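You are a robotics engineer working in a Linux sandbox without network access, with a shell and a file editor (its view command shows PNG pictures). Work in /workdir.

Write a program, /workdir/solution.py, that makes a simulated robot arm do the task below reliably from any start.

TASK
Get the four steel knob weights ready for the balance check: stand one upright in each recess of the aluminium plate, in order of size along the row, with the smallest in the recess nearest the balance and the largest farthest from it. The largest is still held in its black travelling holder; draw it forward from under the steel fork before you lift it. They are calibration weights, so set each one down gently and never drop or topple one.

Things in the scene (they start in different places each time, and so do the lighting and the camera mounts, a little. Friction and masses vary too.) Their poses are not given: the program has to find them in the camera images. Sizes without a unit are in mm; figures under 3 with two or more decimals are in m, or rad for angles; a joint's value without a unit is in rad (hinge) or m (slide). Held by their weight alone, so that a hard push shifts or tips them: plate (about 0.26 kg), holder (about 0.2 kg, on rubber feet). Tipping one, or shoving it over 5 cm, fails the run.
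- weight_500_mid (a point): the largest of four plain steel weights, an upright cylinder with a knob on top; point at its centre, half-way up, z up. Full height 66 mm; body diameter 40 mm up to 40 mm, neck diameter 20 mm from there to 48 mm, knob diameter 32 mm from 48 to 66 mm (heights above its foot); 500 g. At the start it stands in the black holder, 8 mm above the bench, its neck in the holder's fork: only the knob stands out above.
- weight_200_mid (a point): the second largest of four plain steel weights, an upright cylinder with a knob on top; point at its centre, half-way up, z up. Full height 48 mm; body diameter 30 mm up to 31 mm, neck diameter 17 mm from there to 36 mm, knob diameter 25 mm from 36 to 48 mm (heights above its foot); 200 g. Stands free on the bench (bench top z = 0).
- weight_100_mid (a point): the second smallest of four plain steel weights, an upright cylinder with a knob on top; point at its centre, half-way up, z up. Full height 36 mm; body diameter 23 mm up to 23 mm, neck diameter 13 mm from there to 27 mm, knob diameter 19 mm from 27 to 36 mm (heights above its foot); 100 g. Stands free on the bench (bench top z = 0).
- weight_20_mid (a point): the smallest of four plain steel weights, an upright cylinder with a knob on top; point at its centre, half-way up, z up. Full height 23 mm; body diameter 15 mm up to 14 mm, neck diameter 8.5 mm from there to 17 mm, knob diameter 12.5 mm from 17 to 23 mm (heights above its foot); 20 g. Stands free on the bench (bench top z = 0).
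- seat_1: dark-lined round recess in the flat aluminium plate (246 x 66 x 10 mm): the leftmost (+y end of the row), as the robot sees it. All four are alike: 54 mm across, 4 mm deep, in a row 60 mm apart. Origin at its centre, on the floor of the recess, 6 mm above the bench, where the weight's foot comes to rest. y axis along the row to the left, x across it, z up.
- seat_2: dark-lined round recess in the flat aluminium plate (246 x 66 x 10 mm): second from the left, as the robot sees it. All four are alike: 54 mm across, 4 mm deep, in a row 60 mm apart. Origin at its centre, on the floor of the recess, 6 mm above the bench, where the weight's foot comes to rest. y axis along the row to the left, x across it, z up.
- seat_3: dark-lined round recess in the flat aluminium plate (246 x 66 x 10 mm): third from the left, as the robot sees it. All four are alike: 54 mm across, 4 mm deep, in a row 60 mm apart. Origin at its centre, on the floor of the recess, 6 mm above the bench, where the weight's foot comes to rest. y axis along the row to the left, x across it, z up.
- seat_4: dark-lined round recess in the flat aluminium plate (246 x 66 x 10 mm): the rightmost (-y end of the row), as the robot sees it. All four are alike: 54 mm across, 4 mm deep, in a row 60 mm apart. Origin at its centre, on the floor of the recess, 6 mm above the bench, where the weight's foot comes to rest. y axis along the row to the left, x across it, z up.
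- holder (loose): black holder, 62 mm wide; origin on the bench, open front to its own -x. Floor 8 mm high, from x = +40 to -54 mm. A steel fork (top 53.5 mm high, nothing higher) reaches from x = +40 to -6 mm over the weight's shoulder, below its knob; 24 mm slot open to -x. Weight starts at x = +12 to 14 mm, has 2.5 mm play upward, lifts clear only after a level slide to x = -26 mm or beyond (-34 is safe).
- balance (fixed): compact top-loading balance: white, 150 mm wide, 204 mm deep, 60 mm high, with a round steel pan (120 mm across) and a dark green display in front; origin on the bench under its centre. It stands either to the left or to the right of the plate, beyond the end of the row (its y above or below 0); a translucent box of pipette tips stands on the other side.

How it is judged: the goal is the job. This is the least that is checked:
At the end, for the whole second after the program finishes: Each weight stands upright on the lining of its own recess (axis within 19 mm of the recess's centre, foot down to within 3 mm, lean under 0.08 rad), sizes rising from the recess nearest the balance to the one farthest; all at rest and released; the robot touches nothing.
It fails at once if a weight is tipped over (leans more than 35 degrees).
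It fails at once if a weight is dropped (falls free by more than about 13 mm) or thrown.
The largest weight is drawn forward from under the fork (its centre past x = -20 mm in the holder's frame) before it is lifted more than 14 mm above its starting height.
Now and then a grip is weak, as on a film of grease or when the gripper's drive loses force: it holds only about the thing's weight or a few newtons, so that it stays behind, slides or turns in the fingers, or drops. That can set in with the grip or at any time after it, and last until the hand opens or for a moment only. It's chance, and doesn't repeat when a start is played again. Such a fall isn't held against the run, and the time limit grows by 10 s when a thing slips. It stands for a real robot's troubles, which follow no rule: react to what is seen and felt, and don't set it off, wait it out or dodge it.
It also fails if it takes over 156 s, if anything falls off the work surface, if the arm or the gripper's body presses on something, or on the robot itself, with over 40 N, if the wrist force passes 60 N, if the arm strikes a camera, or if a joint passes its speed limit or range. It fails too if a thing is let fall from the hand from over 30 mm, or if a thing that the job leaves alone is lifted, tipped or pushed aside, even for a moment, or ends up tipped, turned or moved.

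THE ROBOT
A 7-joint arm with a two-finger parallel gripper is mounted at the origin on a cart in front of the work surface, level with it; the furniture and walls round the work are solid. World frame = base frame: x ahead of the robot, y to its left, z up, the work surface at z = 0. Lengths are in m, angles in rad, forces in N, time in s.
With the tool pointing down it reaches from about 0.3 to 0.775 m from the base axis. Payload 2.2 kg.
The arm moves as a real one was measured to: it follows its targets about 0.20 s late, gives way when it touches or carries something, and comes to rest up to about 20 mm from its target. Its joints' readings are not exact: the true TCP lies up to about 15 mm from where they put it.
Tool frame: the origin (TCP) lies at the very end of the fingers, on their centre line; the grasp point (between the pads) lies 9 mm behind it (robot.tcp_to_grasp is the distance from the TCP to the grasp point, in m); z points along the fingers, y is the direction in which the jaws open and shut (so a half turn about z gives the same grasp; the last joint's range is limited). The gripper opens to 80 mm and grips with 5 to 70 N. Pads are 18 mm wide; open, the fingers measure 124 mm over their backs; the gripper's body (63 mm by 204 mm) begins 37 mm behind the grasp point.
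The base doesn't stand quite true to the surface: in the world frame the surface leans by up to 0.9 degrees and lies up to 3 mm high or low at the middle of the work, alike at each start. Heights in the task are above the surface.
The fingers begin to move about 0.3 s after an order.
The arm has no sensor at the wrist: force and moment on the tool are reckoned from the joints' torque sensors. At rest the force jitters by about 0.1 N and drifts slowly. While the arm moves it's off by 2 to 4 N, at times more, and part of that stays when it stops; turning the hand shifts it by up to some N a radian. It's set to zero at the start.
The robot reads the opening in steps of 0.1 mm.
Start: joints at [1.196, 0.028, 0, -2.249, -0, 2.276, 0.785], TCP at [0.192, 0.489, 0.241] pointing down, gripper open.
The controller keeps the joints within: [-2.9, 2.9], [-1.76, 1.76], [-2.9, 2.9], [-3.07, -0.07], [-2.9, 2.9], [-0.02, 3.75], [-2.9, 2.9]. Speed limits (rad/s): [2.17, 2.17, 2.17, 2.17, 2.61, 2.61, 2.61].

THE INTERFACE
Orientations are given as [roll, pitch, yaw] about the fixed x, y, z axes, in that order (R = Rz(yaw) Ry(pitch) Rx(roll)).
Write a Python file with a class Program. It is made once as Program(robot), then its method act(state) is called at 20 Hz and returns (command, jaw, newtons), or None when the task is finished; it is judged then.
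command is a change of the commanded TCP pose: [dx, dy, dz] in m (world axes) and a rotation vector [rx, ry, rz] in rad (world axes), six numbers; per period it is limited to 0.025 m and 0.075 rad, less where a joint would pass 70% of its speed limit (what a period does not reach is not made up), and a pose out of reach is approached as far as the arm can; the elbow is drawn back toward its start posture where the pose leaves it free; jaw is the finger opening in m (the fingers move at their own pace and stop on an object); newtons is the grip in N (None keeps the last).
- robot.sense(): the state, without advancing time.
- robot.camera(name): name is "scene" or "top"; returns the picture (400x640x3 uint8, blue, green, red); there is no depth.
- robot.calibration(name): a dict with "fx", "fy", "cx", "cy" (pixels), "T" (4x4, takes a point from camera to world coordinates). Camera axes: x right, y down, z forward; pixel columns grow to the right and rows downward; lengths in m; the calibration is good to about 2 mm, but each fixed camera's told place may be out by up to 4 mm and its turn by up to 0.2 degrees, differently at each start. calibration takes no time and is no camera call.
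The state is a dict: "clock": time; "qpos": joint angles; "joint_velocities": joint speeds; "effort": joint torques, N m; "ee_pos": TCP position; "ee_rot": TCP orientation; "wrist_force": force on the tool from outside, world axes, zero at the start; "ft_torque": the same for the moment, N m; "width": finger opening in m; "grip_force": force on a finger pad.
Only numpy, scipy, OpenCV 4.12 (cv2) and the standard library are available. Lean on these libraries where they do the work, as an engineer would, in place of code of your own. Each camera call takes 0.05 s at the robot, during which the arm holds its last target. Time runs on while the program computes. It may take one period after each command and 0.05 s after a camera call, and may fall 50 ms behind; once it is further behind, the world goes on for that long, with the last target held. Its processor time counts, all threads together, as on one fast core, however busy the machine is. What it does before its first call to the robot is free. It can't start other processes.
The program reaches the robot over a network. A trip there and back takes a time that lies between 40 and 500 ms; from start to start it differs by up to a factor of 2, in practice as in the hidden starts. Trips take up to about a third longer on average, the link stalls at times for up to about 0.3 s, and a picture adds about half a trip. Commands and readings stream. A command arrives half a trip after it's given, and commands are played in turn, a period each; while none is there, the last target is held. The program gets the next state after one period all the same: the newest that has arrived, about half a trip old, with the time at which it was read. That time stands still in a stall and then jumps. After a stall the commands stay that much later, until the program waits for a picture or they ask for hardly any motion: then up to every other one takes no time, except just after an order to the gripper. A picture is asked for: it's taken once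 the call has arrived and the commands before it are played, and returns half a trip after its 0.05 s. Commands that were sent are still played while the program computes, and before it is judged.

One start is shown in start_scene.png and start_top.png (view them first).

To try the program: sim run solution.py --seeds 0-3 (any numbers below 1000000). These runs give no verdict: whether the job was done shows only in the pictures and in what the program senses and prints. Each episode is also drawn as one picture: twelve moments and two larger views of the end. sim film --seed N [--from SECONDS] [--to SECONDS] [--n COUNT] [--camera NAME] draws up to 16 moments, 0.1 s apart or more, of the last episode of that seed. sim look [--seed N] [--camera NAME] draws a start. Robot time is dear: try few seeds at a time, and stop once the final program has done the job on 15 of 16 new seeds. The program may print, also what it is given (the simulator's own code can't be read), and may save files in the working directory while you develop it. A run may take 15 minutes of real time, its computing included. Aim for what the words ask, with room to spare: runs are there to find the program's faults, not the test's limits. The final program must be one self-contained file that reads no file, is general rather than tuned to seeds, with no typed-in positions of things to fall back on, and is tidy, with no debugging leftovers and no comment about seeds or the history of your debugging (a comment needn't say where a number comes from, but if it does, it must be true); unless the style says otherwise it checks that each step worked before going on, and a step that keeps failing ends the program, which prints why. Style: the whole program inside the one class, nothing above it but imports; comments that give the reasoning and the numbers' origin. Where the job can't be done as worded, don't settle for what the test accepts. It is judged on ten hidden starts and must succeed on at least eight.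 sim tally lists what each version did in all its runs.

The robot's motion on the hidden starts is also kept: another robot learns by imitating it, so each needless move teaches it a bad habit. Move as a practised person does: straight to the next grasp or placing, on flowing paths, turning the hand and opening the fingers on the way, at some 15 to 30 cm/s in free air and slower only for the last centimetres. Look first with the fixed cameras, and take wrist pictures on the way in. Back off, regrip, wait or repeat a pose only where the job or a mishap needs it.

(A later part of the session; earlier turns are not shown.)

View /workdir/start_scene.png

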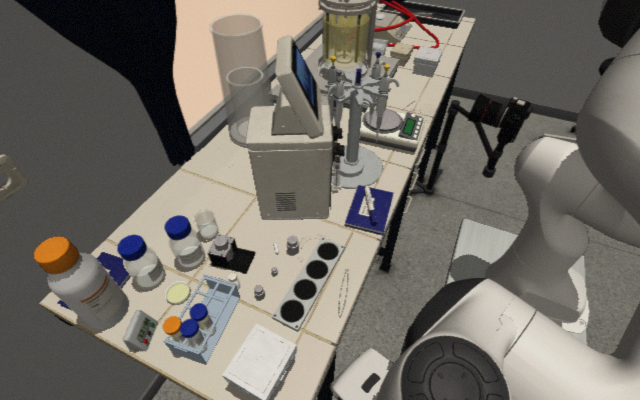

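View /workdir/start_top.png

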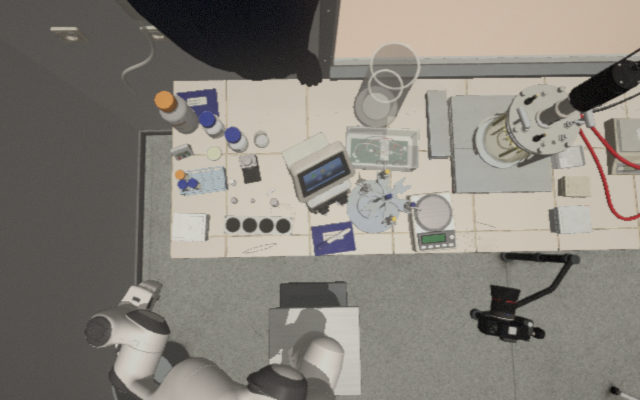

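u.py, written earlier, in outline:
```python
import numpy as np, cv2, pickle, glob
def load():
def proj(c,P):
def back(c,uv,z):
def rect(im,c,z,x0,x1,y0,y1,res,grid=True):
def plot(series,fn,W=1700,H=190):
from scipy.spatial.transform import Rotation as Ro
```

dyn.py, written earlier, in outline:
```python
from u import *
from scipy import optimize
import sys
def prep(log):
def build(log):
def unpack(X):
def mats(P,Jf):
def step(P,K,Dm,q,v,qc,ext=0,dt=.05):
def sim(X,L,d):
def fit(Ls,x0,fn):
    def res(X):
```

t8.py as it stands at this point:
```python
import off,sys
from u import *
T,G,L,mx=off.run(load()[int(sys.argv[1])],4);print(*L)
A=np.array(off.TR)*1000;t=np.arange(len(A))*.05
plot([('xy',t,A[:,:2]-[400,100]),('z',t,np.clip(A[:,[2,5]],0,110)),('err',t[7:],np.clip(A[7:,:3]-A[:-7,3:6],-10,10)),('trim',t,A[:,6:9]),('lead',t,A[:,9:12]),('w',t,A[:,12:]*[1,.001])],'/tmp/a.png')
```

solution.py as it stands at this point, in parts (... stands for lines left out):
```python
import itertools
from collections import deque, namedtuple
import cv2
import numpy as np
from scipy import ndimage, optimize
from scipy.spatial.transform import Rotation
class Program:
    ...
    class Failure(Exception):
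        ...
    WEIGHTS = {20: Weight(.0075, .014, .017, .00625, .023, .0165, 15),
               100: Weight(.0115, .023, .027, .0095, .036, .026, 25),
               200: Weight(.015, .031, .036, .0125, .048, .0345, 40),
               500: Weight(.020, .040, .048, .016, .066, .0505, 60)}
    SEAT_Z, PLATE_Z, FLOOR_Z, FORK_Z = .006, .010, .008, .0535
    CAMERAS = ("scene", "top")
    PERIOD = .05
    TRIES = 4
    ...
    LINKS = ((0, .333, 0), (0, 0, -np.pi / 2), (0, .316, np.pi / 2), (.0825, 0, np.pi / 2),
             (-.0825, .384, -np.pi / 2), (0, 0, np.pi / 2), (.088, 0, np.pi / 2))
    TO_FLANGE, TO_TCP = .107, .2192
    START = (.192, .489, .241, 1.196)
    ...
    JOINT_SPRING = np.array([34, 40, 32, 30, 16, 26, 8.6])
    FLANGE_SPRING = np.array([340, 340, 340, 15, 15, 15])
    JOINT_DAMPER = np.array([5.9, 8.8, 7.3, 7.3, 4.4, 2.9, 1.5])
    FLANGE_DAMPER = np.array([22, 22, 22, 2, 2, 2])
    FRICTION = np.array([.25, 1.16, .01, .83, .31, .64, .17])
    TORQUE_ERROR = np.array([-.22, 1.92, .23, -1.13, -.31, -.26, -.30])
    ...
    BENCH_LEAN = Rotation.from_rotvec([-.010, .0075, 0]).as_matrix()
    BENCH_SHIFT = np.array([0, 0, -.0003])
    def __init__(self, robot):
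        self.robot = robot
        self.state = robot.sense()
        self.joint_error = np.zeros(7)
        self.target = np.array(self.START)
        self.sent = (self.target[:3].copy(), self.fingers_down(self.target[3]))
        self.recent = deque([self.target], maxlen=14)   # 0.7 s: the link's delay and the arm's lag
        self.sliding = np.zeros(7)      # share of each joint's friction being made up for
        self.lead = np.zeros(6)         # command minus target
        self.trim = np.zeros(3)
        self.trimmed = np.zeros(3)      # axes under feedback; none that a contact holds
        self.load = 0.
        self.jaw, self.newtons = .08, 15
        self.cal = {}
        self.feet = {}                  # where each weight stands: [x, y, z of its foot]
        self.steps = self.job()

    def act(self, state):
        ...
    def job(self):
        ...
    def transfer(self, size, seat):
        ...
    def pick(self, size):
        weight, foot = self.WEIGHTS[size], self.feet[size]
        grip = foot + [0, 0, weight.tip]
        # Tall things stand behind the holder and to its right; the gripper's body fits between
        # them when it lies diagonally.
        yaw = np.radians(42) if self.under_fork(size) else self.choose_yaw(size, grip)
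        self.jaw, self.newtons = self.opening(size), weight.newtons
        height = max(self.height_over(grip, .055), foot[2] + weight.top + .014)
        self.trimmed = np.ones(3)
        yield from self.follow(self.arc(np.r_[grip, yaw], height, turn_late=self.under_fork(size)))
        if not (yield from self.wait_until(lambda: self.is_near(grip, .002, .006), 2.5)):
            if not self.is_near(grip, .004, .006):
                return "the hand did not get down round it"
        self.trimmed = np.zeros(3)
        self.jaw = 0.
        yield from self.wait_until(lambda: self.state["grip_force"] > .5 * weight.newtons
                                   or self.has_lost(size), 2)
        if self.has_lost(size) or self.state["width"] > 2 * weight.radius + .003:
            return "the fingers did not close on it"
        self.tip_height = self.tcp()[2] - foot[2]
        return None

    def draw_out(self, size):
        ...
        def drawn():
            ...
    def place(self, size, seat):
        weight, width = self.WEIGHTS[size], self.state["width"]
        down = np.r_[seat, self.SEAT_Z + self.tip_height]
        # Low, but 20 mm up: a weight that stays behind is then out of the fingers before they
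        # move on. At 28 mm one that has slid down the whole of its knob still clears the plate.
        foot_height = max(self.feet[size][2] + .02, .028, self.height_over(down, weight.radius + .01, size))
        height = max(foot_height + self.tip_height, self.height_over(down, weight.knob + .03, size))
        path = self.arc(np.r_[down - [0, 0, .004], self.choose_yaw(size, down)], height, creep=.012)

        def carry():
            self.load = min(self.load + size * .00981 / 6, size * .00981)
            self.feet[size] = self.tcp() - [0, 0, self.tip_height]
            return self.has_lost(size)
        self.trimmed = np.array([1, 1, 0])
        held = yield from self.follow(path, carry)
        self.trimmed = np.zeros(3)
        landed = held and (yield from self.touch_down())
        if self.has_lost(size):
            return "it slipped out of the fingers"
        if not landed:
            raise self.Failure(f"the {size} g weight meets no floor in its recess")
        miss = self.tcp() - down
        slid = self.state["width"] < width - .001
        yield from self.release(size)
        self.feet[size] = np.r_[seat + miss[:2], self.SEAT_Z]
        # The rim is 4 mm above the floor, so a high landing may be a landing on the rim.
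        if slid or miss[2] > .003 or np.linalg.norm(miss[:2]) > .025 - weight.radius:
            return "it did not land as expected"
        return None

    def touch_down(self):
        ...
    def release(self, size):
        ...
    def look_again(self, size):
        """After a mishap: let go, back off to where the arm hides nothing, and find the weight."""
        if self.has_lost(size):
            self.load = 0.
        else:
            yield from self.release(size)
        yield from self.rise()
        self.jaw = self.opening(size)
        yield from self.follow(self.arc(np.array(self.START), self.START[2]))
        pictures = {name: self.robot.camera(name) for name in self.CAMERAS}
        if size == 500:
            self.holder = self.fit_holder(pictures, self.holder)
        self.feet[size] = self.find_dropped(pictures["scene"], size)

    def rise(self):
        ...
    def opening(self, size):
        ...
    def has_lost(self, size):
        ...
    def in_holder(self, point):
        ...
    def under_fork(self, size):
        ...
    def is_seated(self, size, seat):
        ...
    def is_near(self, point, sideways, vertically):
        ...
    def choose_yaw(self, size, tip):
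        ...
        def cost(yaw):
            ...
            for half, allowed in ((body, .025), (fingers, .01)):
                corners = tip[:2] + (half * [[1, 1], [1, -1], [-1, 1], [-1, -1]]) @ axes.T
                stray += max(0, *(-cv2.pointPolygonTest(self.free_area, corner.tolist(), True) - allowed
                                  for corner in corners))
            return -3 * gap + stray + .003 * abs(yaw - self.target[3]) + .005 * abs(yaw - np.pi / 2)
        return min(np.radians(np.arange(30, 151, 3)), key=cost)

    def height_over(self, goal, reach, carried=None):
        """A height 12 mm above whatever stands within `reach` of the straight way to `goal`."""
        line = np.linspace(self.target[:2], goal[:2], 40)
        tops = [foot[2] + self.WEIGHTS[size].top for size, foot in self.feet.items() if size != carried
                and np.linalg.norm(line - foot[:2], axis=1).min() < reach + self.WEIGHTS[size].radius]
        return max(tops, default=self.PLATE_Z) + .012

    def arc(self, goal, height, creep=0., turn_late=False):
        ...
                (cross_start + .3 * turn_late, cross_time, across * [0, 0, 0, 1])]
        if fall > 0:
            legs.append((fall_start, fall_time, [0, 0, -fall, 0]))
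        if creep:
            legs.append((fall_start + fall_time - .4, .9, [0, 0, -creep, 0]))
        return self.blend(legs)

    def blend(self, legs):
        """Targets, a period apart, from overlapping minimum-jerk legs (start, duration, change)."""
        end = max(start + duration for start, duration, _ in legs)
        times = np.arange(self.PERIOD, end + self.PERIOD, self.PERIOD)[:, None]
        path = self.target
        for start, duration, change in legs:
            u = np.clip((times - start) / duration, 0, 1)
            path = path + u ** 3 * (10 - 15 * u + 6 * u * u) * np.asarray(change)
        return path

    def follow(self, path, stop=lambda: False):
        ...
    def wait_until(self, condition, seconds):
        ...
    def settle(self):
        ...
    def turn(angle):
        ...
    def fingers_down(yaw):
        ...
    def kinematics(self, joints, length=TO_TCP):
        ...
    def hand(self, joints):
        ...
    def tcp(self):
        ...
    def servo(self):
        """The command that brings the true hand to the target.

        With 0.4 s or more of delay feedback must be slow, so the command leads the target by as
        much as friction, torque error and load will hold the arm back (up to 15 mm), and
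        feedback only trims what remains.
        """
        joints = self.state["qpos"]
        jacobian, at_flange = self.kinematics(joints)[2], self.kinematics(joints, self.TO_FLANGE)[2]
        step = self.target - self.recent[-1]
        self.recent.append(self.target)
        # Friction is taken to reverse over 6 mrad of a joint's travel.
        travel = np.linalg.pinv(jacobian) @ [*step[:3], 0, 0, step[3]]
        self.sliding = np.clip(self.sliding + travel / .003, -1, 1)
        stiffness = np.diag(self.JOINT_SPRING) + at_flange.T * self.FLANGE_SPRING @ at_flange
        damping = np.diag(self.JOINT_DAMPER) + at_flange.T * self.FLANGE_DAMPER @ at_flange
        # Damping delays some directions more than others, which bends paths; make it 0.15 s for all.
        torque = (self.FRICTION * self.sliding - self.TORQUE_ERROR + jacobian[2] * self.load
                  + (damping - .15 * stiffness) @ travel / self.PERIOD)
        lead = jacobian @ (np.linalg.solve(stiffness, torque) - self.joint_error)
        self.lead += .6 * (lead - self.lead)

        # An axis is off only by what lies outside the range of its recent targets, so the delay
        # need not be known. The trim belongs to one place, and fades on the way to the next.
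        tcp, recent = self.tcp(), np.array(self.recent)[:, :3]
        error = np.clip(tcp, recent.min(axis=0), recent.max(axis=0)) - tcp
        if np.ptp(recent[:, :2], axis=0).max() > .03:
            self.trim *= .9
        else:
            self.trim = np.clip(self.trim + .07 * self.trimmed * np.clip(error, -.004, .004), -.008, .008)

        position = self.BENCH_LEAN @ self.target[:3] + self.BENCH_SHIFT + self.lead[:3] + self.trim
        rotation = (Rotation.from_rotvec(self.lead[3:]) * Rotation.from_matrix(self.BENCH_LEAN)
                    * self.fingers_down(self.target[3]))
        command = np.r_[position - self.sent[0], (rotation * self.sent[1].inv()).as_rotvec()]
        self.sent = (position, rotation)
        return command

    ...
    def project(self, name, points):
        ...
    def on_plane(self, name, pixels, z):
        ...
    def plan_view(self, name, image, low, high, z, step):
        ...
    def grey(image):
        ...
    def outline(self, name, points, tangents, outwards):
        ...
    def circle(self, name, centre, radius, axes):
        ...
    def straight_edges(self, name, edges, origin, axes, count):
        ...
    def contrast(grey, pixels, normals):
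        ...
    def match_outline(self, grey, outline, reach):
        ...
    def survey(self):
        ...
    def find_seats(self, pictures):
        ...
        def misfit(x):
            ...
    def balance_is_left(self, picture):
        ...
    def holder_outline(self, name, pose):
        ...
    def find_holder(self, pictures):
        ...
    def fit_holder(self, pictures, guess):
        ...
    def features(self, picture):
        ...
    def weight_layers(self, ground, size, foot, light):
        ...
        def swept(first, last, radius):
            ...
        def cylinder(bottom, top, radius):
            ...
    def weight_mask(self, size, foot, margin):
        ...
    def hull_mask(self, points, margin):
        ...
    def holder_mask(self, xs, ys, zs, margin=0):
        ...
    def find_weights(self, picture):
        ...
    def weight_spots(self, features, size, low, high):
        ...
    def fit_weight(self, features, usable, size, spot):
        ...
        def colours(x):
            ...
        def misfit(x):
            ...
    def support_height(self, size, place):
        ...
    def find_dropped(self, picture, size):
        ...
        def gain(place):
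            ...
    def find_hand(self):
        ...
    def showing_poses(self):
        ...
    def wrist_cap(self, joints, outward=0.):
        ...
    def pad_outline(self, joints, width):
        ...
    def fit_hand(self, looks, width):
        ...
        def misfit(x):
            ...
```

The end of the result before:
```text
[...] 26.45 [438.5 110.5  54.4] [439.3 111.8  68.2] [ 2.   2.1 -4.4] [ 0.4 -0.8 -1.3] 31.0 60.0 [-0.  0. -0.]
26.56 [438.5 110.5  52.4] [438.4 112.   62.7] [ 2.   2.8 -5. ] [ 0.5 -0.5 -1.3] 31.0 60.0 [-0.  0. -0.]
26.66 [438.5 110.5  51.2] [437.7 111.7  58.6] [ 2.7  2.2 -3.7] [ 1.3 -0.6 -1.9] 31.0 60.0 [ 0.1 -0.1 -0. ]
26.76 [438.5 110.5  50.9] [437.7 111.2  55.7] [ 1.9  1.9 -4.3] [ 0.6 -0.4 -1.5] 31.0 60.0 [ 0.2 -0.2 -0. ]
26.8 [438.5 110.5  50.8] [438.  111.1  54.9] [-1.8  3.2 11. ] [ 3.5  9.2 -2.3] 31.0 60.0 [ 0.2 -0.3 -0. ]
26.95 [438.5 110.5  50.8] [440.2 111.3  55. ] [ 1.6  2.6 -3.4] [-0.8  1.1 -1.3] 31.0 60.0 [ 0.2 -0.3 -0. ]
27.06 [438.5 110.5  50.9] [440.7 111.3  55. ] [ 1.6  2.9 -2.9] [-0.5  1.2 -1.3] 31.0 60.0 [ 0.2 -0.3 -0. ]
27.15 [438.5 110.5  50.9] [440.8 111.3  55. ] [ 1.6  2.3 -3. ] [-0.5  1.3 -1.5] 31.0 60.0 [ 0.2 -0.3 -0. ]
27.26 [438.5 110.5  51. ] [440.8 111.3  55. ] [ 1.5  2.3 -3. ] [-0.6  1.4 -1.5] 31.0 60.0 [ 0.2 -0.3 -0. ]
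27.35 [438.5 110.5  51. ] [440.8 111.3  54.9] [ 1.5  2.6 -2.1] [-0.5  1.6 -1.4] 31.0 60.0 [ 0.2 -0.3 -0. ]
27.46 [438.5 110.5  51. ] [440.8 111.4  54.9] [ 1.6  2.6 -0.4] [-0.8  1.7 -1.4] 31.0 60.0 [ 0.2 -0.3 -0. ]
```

```bash
cd /workdir; cat > dyn2.py <<'E'
from u import *
from scipy import optimize
import dyn
from dyn import build,Kq,Dq,M
def unpack(X):
    return dict(kx=X[:,0]*400,kr=X[:,1]*15,dx=X[:,2]*25,dr=X[:,3]*2,F=X[:,4:11],b=X[:,11:18],m=X[:,18],kq=X[:,19:26],dq=X[:,26:33])
def mats(P,Jf):
    A=Jf[:3].T@Jf[:3];B=Jf[3:].T@Jf[3:];e=lambda a:a[:,None,None]
    return np.eye(7)*(Kq*P['kq'])[:,None]+e(P['kx'])*A+e(P['kr'])*B, np.eye(7)*(Dq*P['dq'])[:,None]+e(P['dx'])*A+e(P['dr'])*B
N=33
def sim(X,L,d):
    P=unpack(X);q=np.tile(L['Q'][0],(len(X),1));v=0*q;out=[]
    QC=np.stack([np.stack([np.interp(L['T']-di,L['tp'],y) for y in L['qc'].T],-1) for di in d],1)
    for k in range(len(L['T'])):
        K,Dm=mats(P,L['Jf'][k]);q,v=dyn.step(P,K,Dm,q,v,QC[k],-L['J'][k][2]*L['load'][k])
        if not L['ok'][k]: q=np.tile(L['Q'][k],(len(X),1));v=0*q
        out.append((q-L['Q'][k])@L['J'][k].T)
    return np.array(out).transpose(1,0,2)
def load_log(f):
    log=pickle.load(open(f,'rb'))[0];L=build(log);t=np.array([l[0]['clock'] for l in log]);T=L['T'];L['load']=0*T
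    if len(log[0])>3:
        g=np.interp(T,t,[l[0]['grip_force'] for l in log]);z=np.interp(T,t,[l[4][2] for l in log]);ok=np.ones(len(T),bool)
        from scipy import ndimage
        lab,n=ndimage.label(g>3)
        for i in range(1,n+1):
            I=np.where(lab==i)[0];L['load'][I]={15:.2,25:1,40:2,60:4.9}[min((15,25,40,60),key=lambda a:abs(a-np.median(g[I])))]
            top=I[z[I].argmax()];ok[I]=np.where(I<top,z[I]>z[I[0]]+.001,z[I]>z[I[-1]]+.0007)
        L['ok']=ok
    else: L['ok']=(L['F'][:,2]<2.2)
    V=np.einsum('kij,kj->ki',L['J'][:,:3],np.gradient(L['Q'],axis=0)/.05);sp=np.linalg.norm(V,axis=1);U=V/(sp[:,None]+1e-9)
    W=np.zeros((len(T),6,6));W[:,:3,:3]=np.eye(3)-np.einsum('k,ki,kj->kij',.9*sp/(sp+.01),U,U);W[:,3,3]=W[:,4,4]=.15
    L['W']=W*(1000/(1+sp/.12))[:,None,None];return L
if __name__=='__main__':
    np.set_printoptions(suppress=True,precision=2,linewidth=200)
    Ls=[load_log(f) for f in ['ex/e2_0.2378.pkl']+sorted(glob.glob('ex/r_*'))[-4:]]
    o=np.load('dyn.npy');x0=np.r_[340/400,1,.9,1,o[4:18],.6,o[19:26],[1.4]*7,[.22]*len(Ls)]
    def res(X):
        r=[np.einsum('kij,pkj->pki',L['W'],sim(X[:,:N],L,X[:,N+i])).reshape(len(X),-1) for i,L in enumerate(Ls)]
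        return np.hstack(r+[(X[:,:N]-x0[:N])*np.r_[[3]*19,[10]*7,[5]*7]])
    def jac(x):
        h=.02;r=res(np.vstack([x+h*np.eye(len(x)),x-h*np.eye(len(x))]));return ((r[:len(x)]-r[len(x):])/2/h).T
    print(np.abs(res(x0[None])).mean())
    r=optimize.least_squares(lambda x:res(x[None])[0],x0,jac,loss='soft_l1',max_nfev=25)
    P=unpack(r.x[None]);print(P,'Kq',P['kq']*Kq,'Dq',P['dq']*Dq,r.x[N:],np.abs(r.fun).mean());np.save('dyn2.npy',r.x)
    plot([('res',L['T'],np.clip(np.einsum('kij,kj->ki',L['W'],sim(r.x[None,:N],L,[r.x[N+i]])[0])[:,:3],-6,6)) for i,L in enumerate(Ls)],'/tmp/a.png',H=250)
E
time OMP_NUM_THREADS=1 python3 dyn2.py
```

View /tmp/a.png

```text
0.3845687735539596
{'kx': array([322.06]), 'kr': array([13.3]), 'dx': array([16.79]), 'dr': array([2.58]), 'F': array([[0.53, 1.31, 0.62, 1.24, 0.53, 0.6 , 0.3 ]]), 'b': array([[ 0.77,  1.91,  0.54, -1.02, -0.8 , -0.25, -1.55]]), 'm': array([0.67]), 'kq': array([[0.78, 1.65, 1.21, 2.15, 0.67, 1.11, 0.77]]), 'dq': array([[1.53, 1.66, 2.17, 2.36, 1.11, 1.18, 1.36]])} Kq [[31.02 49.62 60.68 53.76 23.38 27.68  7.74]] Dq [[ 6.11  9.98 10.87 11.78  3.33  2.36  1.36]] [0.22 0.25 0.35] 0.27383135668069614

real	0m33.659s
user	0m33.485s
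sys	0m0.132s
```

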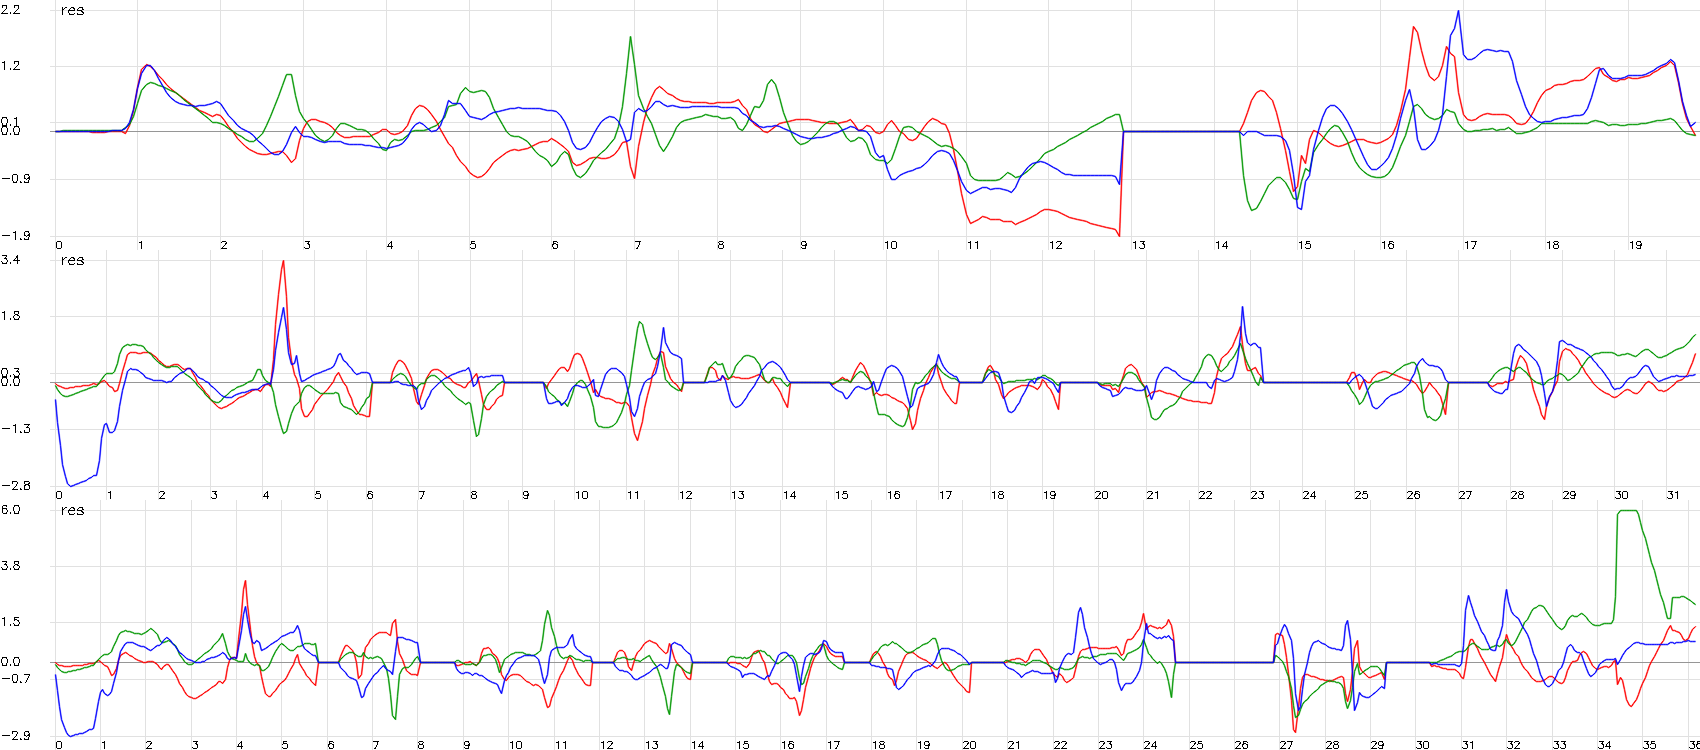

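```bash
cd /workdir; python3 - <<'E'
s=open('solution.py').read()
def R(a,b):
    global s
    assert a in s,a
    s=s.replace(a,b)
R('''        joints = self.state["qpos"]
        jacobian, at_flange''','''        # The model is taken at the target, since the joints' readings are out of date.
        tcp, joints = self.tcp(), self.state["qpos"]
        joints = joints + np.linalg.pinv(self.kinematics(joints)[2]) @ np.r_[self.target[:3] - tcp, 0, 0, 0]
        jacobian, at_flange''')
R("        tcp, recent = self.tcp(), np.array(self.recent)[:, :3]\n","        recent = np.array(self.recent)[:, :3]\n")
R("maxlen=14)   # 0.7 s: the link's delay and the arm's lag","maxlen=18)   # 0.9 s: link delay, arm lag and a stall")
a=s.index("    def height_over(");b=s.index("    def blend(")
s=s[:a]+'''    def height_over(self, way, reach, carried=None):
        """A height 12 mm above whatever stands within `reach` of the points of `way`."""
        tops = [foot[2] + self.WEIGHTS[size].top for size, foot in self.feet.items() if size != carried
                and np.linalg.norm(way - foot[:2], axis=1).min() < reach + self.WEIGHTS[size].radius]
        return max(tops, default=self.PLATE_Z) + .012

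    def way(self, goal, share, bow=0.):
        """Points at these shares of the way to `goal`; `bow` bends its last part to the left."""
        line, share = goal[:2] - self.target[:2], share[:, None]
        left = np.array([-line[1], line[0]]) / max(np.linalg.norm(line), .05)
        return self.target[:2] + share * line + 9.5 * share ** 3 * (1 - share) * bow * left

    def carry_path(self, size, goal):
        """As low as the other weights allow, passing beside them where a slight bend will do."""
        weight = self.WEIGHTS[size]

        def height(bow):
            way = self.way(goal, np.linspace(0, 1, 40), bow)
            # 20 mm up, a weight that stays behind is out of the fingers before they move on.
            # At 28 mm, one that has slid down the whole of its knob still clears the plate.
            foot = max(self.feet[size][2] + .02, .028, self.height_over(way, weight.radius + .01, size))
            return max(foot + self.tip_height, self.height_over(way, weight.knob + .03, size))
        bow = min((0, .01, -.01, .02, -.02), key=lambda bow: height(bow) + .4 * abs(bow))
        return self.arc(goal, height(bow), bow, turn_delay=-.2, creep=.011)

    def arc(self, goal, height, bow=0., turn_delay=0., creep=0.):
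        """Up to `height`, across and down in one flowing move; the last `creep` at 15 mm/s."""
        height = max(height, goal[2])
        rise, fall = height - self.target[2], height - goal[2] - creep
        distance, turn = np.linalg.norm(goal[:2] - self.target[:2]), goal[3] - self.target[3]
        # These times give peaks of 0.2 to 0.3 m/s across and at most 1.2 rad/s.
        cross_time = max(.35 + distance / .18, 1.6 * abs(turn))
        rise_time, fall_time = .35 + abs(rise) / .12, .4 + fall / (.08 if creep else .11)
        if rise > 0:
            # The way across starts once the hand is nearly at its height, or above all weights.
            cross_start = .65 * min(rise_time, .35 + max(.11 - self.target[2], 0) / .12)
        else:
            cross_start, rise_time = 0, cross_time
        fall_start = cross_start + cross_time - .3
        legs = [(0, rise_time, [0, 0, rise, 0]), (cross_start, cross_time, [1, 0, 0, 0]),
                (max(cross_start + turn_delay, 0), cross_time, [0, 0, 0, turn])]
        if fall > 0:
            legs.append((fall_start, fall_time, [0, 0, -fall, 0]))
        if creep:
            legs.append((fall_start + fall_time - .55, 1.35, [0, 0, -creep, 0]))
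        path = self.blend(legs)
        path[:, :2] = self.way(goal, path[:, 0] - self.target[0], bow)    # x held the share of the way
        return path

'''+s[b:]
R('''        height = max(self.height_over(grip, .055), foot[2] + weight.top + .014)
''','''        height = self.height_over(self.way(grip, np.linspace(0, 1, 40)), .05)
''')
R("turn_late=self.under_fork(size))","turn_delay=.3 * self.under_fork(size))")
a=s.index("        # Low, but 20 mm up");b=s.index("        def carry():")
s=s[:a]+'''        path = self.carry_path(size, np.r_[down - [0, 0, .004], self.choose_yaw(size, down)])

'''+s[b:]
R('''        if self.has_lost(size):
            self.load = 0.
        else:
            yield from self.release(size)
''','''        if self.has_lost(size):
            self.load = 0.      # the fingers stay shut for now: the weight may be right beside them
        elif self.jaw == 0:
            yield from self.release(size)
''')
open('solution.py','w').write(s)
E
OMP_NUM_THREADS=1 python3 t8.py 1;OMP_NUM_THREADS=1 python3 off.py 72 | cut -c1-250
```

View /tmp/a.png

```text
20 g seated at 8.3 s
100 g seated at 14.6 s
200 g seated at 20.7 s
500 g seated at 29.2 s
| 20 y129 [0.3 1.3 0.5] land v14 y105 [-0.  -0.6] | 100 y117 [ 0.4  0.3 -0.3] land v14 y90 [ 0.3 -0.1] | 200 y84 [ 0.   1.1 -0.6] land v15 y90 [ 0.9 -1. ] | 500 y42 [ 0.   1.6 -0.7] land v15 y108 [ 1.2 -1.2]
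0 29.6 0.051 | 20 y117 [ 0.6  0.2 -0. ] land v13 y99 [-0.3  0.6] | 100 y69 [ 0.4  0.3 -0.6] land v15 y90 [-0.1  0.4] | 200 y90 [ 0.3  0.6 -0.7] land v15 y90 [ 0.6 -0.4] | 500 y42 [ 0.1  1.4 -0.7] land v16 y99 [ 1. -1.] []
1 30.1 0.049 | 20 y129 [0.3 1.3 0.5] land v14 y105 [-0.  -0.6] | 100 y117 [ 0.4  0.3 -0.3] land v14 y90 [ 0.3 -0.1] | 200 y84 [ 0.   1.1 -0.6] land v15 y90 [ 0.9 -1. ] | 500 y42 [ 0.   1.6 -0.7] land v15 y108 [ 1.2 -1.2] []
2 32.8 0.058 | 20 y102 [ 0.7  0.8 -0.7] land v15 y105 [-0.5  0.1] | 100 y78 [ 0.7  0.2 -0.6] land v15 y91 [-0.  -0.2] | 200 y90 [ 0.2  0.9 -0.6] land v16 y90 [ 0.7 -0.7] | 500 y42 [ 0.   2.  -0.9] land v15 y102 [ 1.2 -1.6] []
3 31.3 0.059 | 20 y48 [-0.   0.5  1.1] land v15 y108 [0.3 0.5] | 100 y78 [ 0.5  0.4 -0.6] land v15 y91 [ 0.3 -0.4] | 200 y102 [ 0.4 -0.1 -0.6] land v16 y90 [0.3 0.6] | 500 y42 [ 0.1  1.4 -0.7] land v16 y102 [ 1.3 -1. ] []
4 29.0 0.059 | 20 y105 [ 0.3  0.9 -1. ] land v14 y102 [ 0.  -0.1] | 100 y72 [ 0.5  0.5 -0.6] land v14 y91 [ 0.2 -0.5] | 200 y90 [ 0.3  0.6 -0.6] land v15 y90 [ 0.5 -0.4] | 500 y42 [ 0.2  1.5 -0.7] land v15 y102 [ 1.1 -1. ] []
5 34.1 0.059 | 20 y45 [0.5 1.1 1.3] land v14 y99 [-0.4 -0.2] | 100 y84 [ 0.2  0.6 -0.6] land v14 y90 [0.1 0.3] | 200 y66 [ 0.2  1.  -0.6] land v15 y90 [ 0.4 -0.6] | 500 y42 [ 0.2  1.7 -0.8] land v15 y99 [ 0.8 -1.3] []
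6 29.6 0.058 | 20 y90 [0.1 1.  0.6] land v14 y102 [ 0.1 -0.2] | 100 y78 [ 0.4  0.5 -0.6] land v15 y91 [ 0.3 -0.5] | 200 y93 [ 0.2  0.8 -0.7] land v14 y90 [ 0.5 -0.4] | 500 y42 [ 0.1  1.6 -0.7] land v15 y102 [ 1.2 -1.1] []
7 30.2 0.058 | 20 y96 [-0.5  1.9  0.9] land v15 y105 [ 1.1 -1.7] | 100 y138 [ 0.2  0.8 -0.2] land v15 y90 [0.3 0. ] | 200 y114 [ 0.6 -0.2 -0.5] land v14 y90 [0.2 0.2] | 500 y42 [ 0.1  1.3 -0.6] land v14 y102 [ 0.4 -0.6] []
8 33.2 0.059 | 20 y72 [-0.6  2.3  1.6] land v15 y102 [ 0.8 -1.6] | 100 y90 [ 0.3  0.3 -0.5] land v14 y90 [0.1 0.3] | 200 y102 [ 0.4  0.1 -0.6] land v15 y90 [ 0.5 -0.1] | 500 y42 [ 0.1  2.  -0.9] land v16 y96 [ 1.  -1.7] []
[]
instr [(9, 60, None, 546, 144, 30, 78), (11, 19, None, 537, 123, 46, 91), (13, 59, None, 527, 132, 28, 84), (14, 62, None, 538, 142, 21, 81), (17, 58, None, 542, 134, 18, 90)]
bottle [(16, 9, None, 660, 226, 79, 48), (16, 33, None, 660, 226, 79, 47), (16, 42, 500, 593, 236, 78, 72), (16, 57, None, 660, 226, 79, 48), (17, 18, 500, 593, 236, 78, 71)]
beaker [(23, 14, 500, 629, 194, 57, 42), (23, 62, 500, 629, 194, 57, 42), (24, 0, 500, 645, 205, 58, 42), (24, 1, 500, 661, 224, 58, 42), (24, 2, 500, 656, 215, 58, 42)]
bal [(7, 35, 20, 529, 289, 16, 72), (9, 29, None, 530, 280, 18, 66), (9, 32, 20, 532, 280, 18, 72), (9, 48, 20, 533, 282, 18, 69), (9, 71, 20, 538, 285, 18, 72)]
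rack [(12, 1, None, 541, 208, 16, 129), (12, 18, None, 532, 206, 16, 129), (12, 31, None, 536, 210, 16, 135), (12, 35, 20, 529, 289, 16, 72), (12, 65, 20, 526, 277, 16, 78)]
vial [(-1, 40, None, 544, 280, 39, 81), (-1, 62, None, 544, 281, 37, 78), (1, 30, None, 543, 277, 41, 78), (1, 50, None, 546, 275, 31, 90), (2, 37, None, 546, 272, 41, 75)]
body-w [(6, 0, None, 525, 208, 34, 90), (6, 2, None, 546, 213, 34, 90), (6, 3, None, 532, 137, 34, 102), (6, 4, None, 543, 214, 34, 90), (6, 5, 200, 537, 274, 34, 66)]
fing-w [(8, 68, 20, 506, 168, 44, 81), (9, 4, 20, 498, 186, 44, 103), (9, 28, None, 457, 270, 45, 96), (9, 61, 20, 506, 184, 45, 105), (9, 69, 20, 502, 176, 45, 107)]
w-w [(7, 63, 20, 514, 227, 50, 90), (8, 19, 20, 510, 226, 62, 91), (8, 57, 100, 501, 241, 61, 88), (8, 71, 20, 507, 231, 50, 87), (9, 54, 100, 512, 246, 61, 84)]
w-vial [(27, 37, 200, 546, 273, 46, 75), (28, 40, 200, 544, 281, 46, 81), (28, 62, 200, 544, 282, 46, 78), (29, 30, 200, 543, 278, 46, 78), (30, 50, 100, 546, 276, 34, 90)]
```

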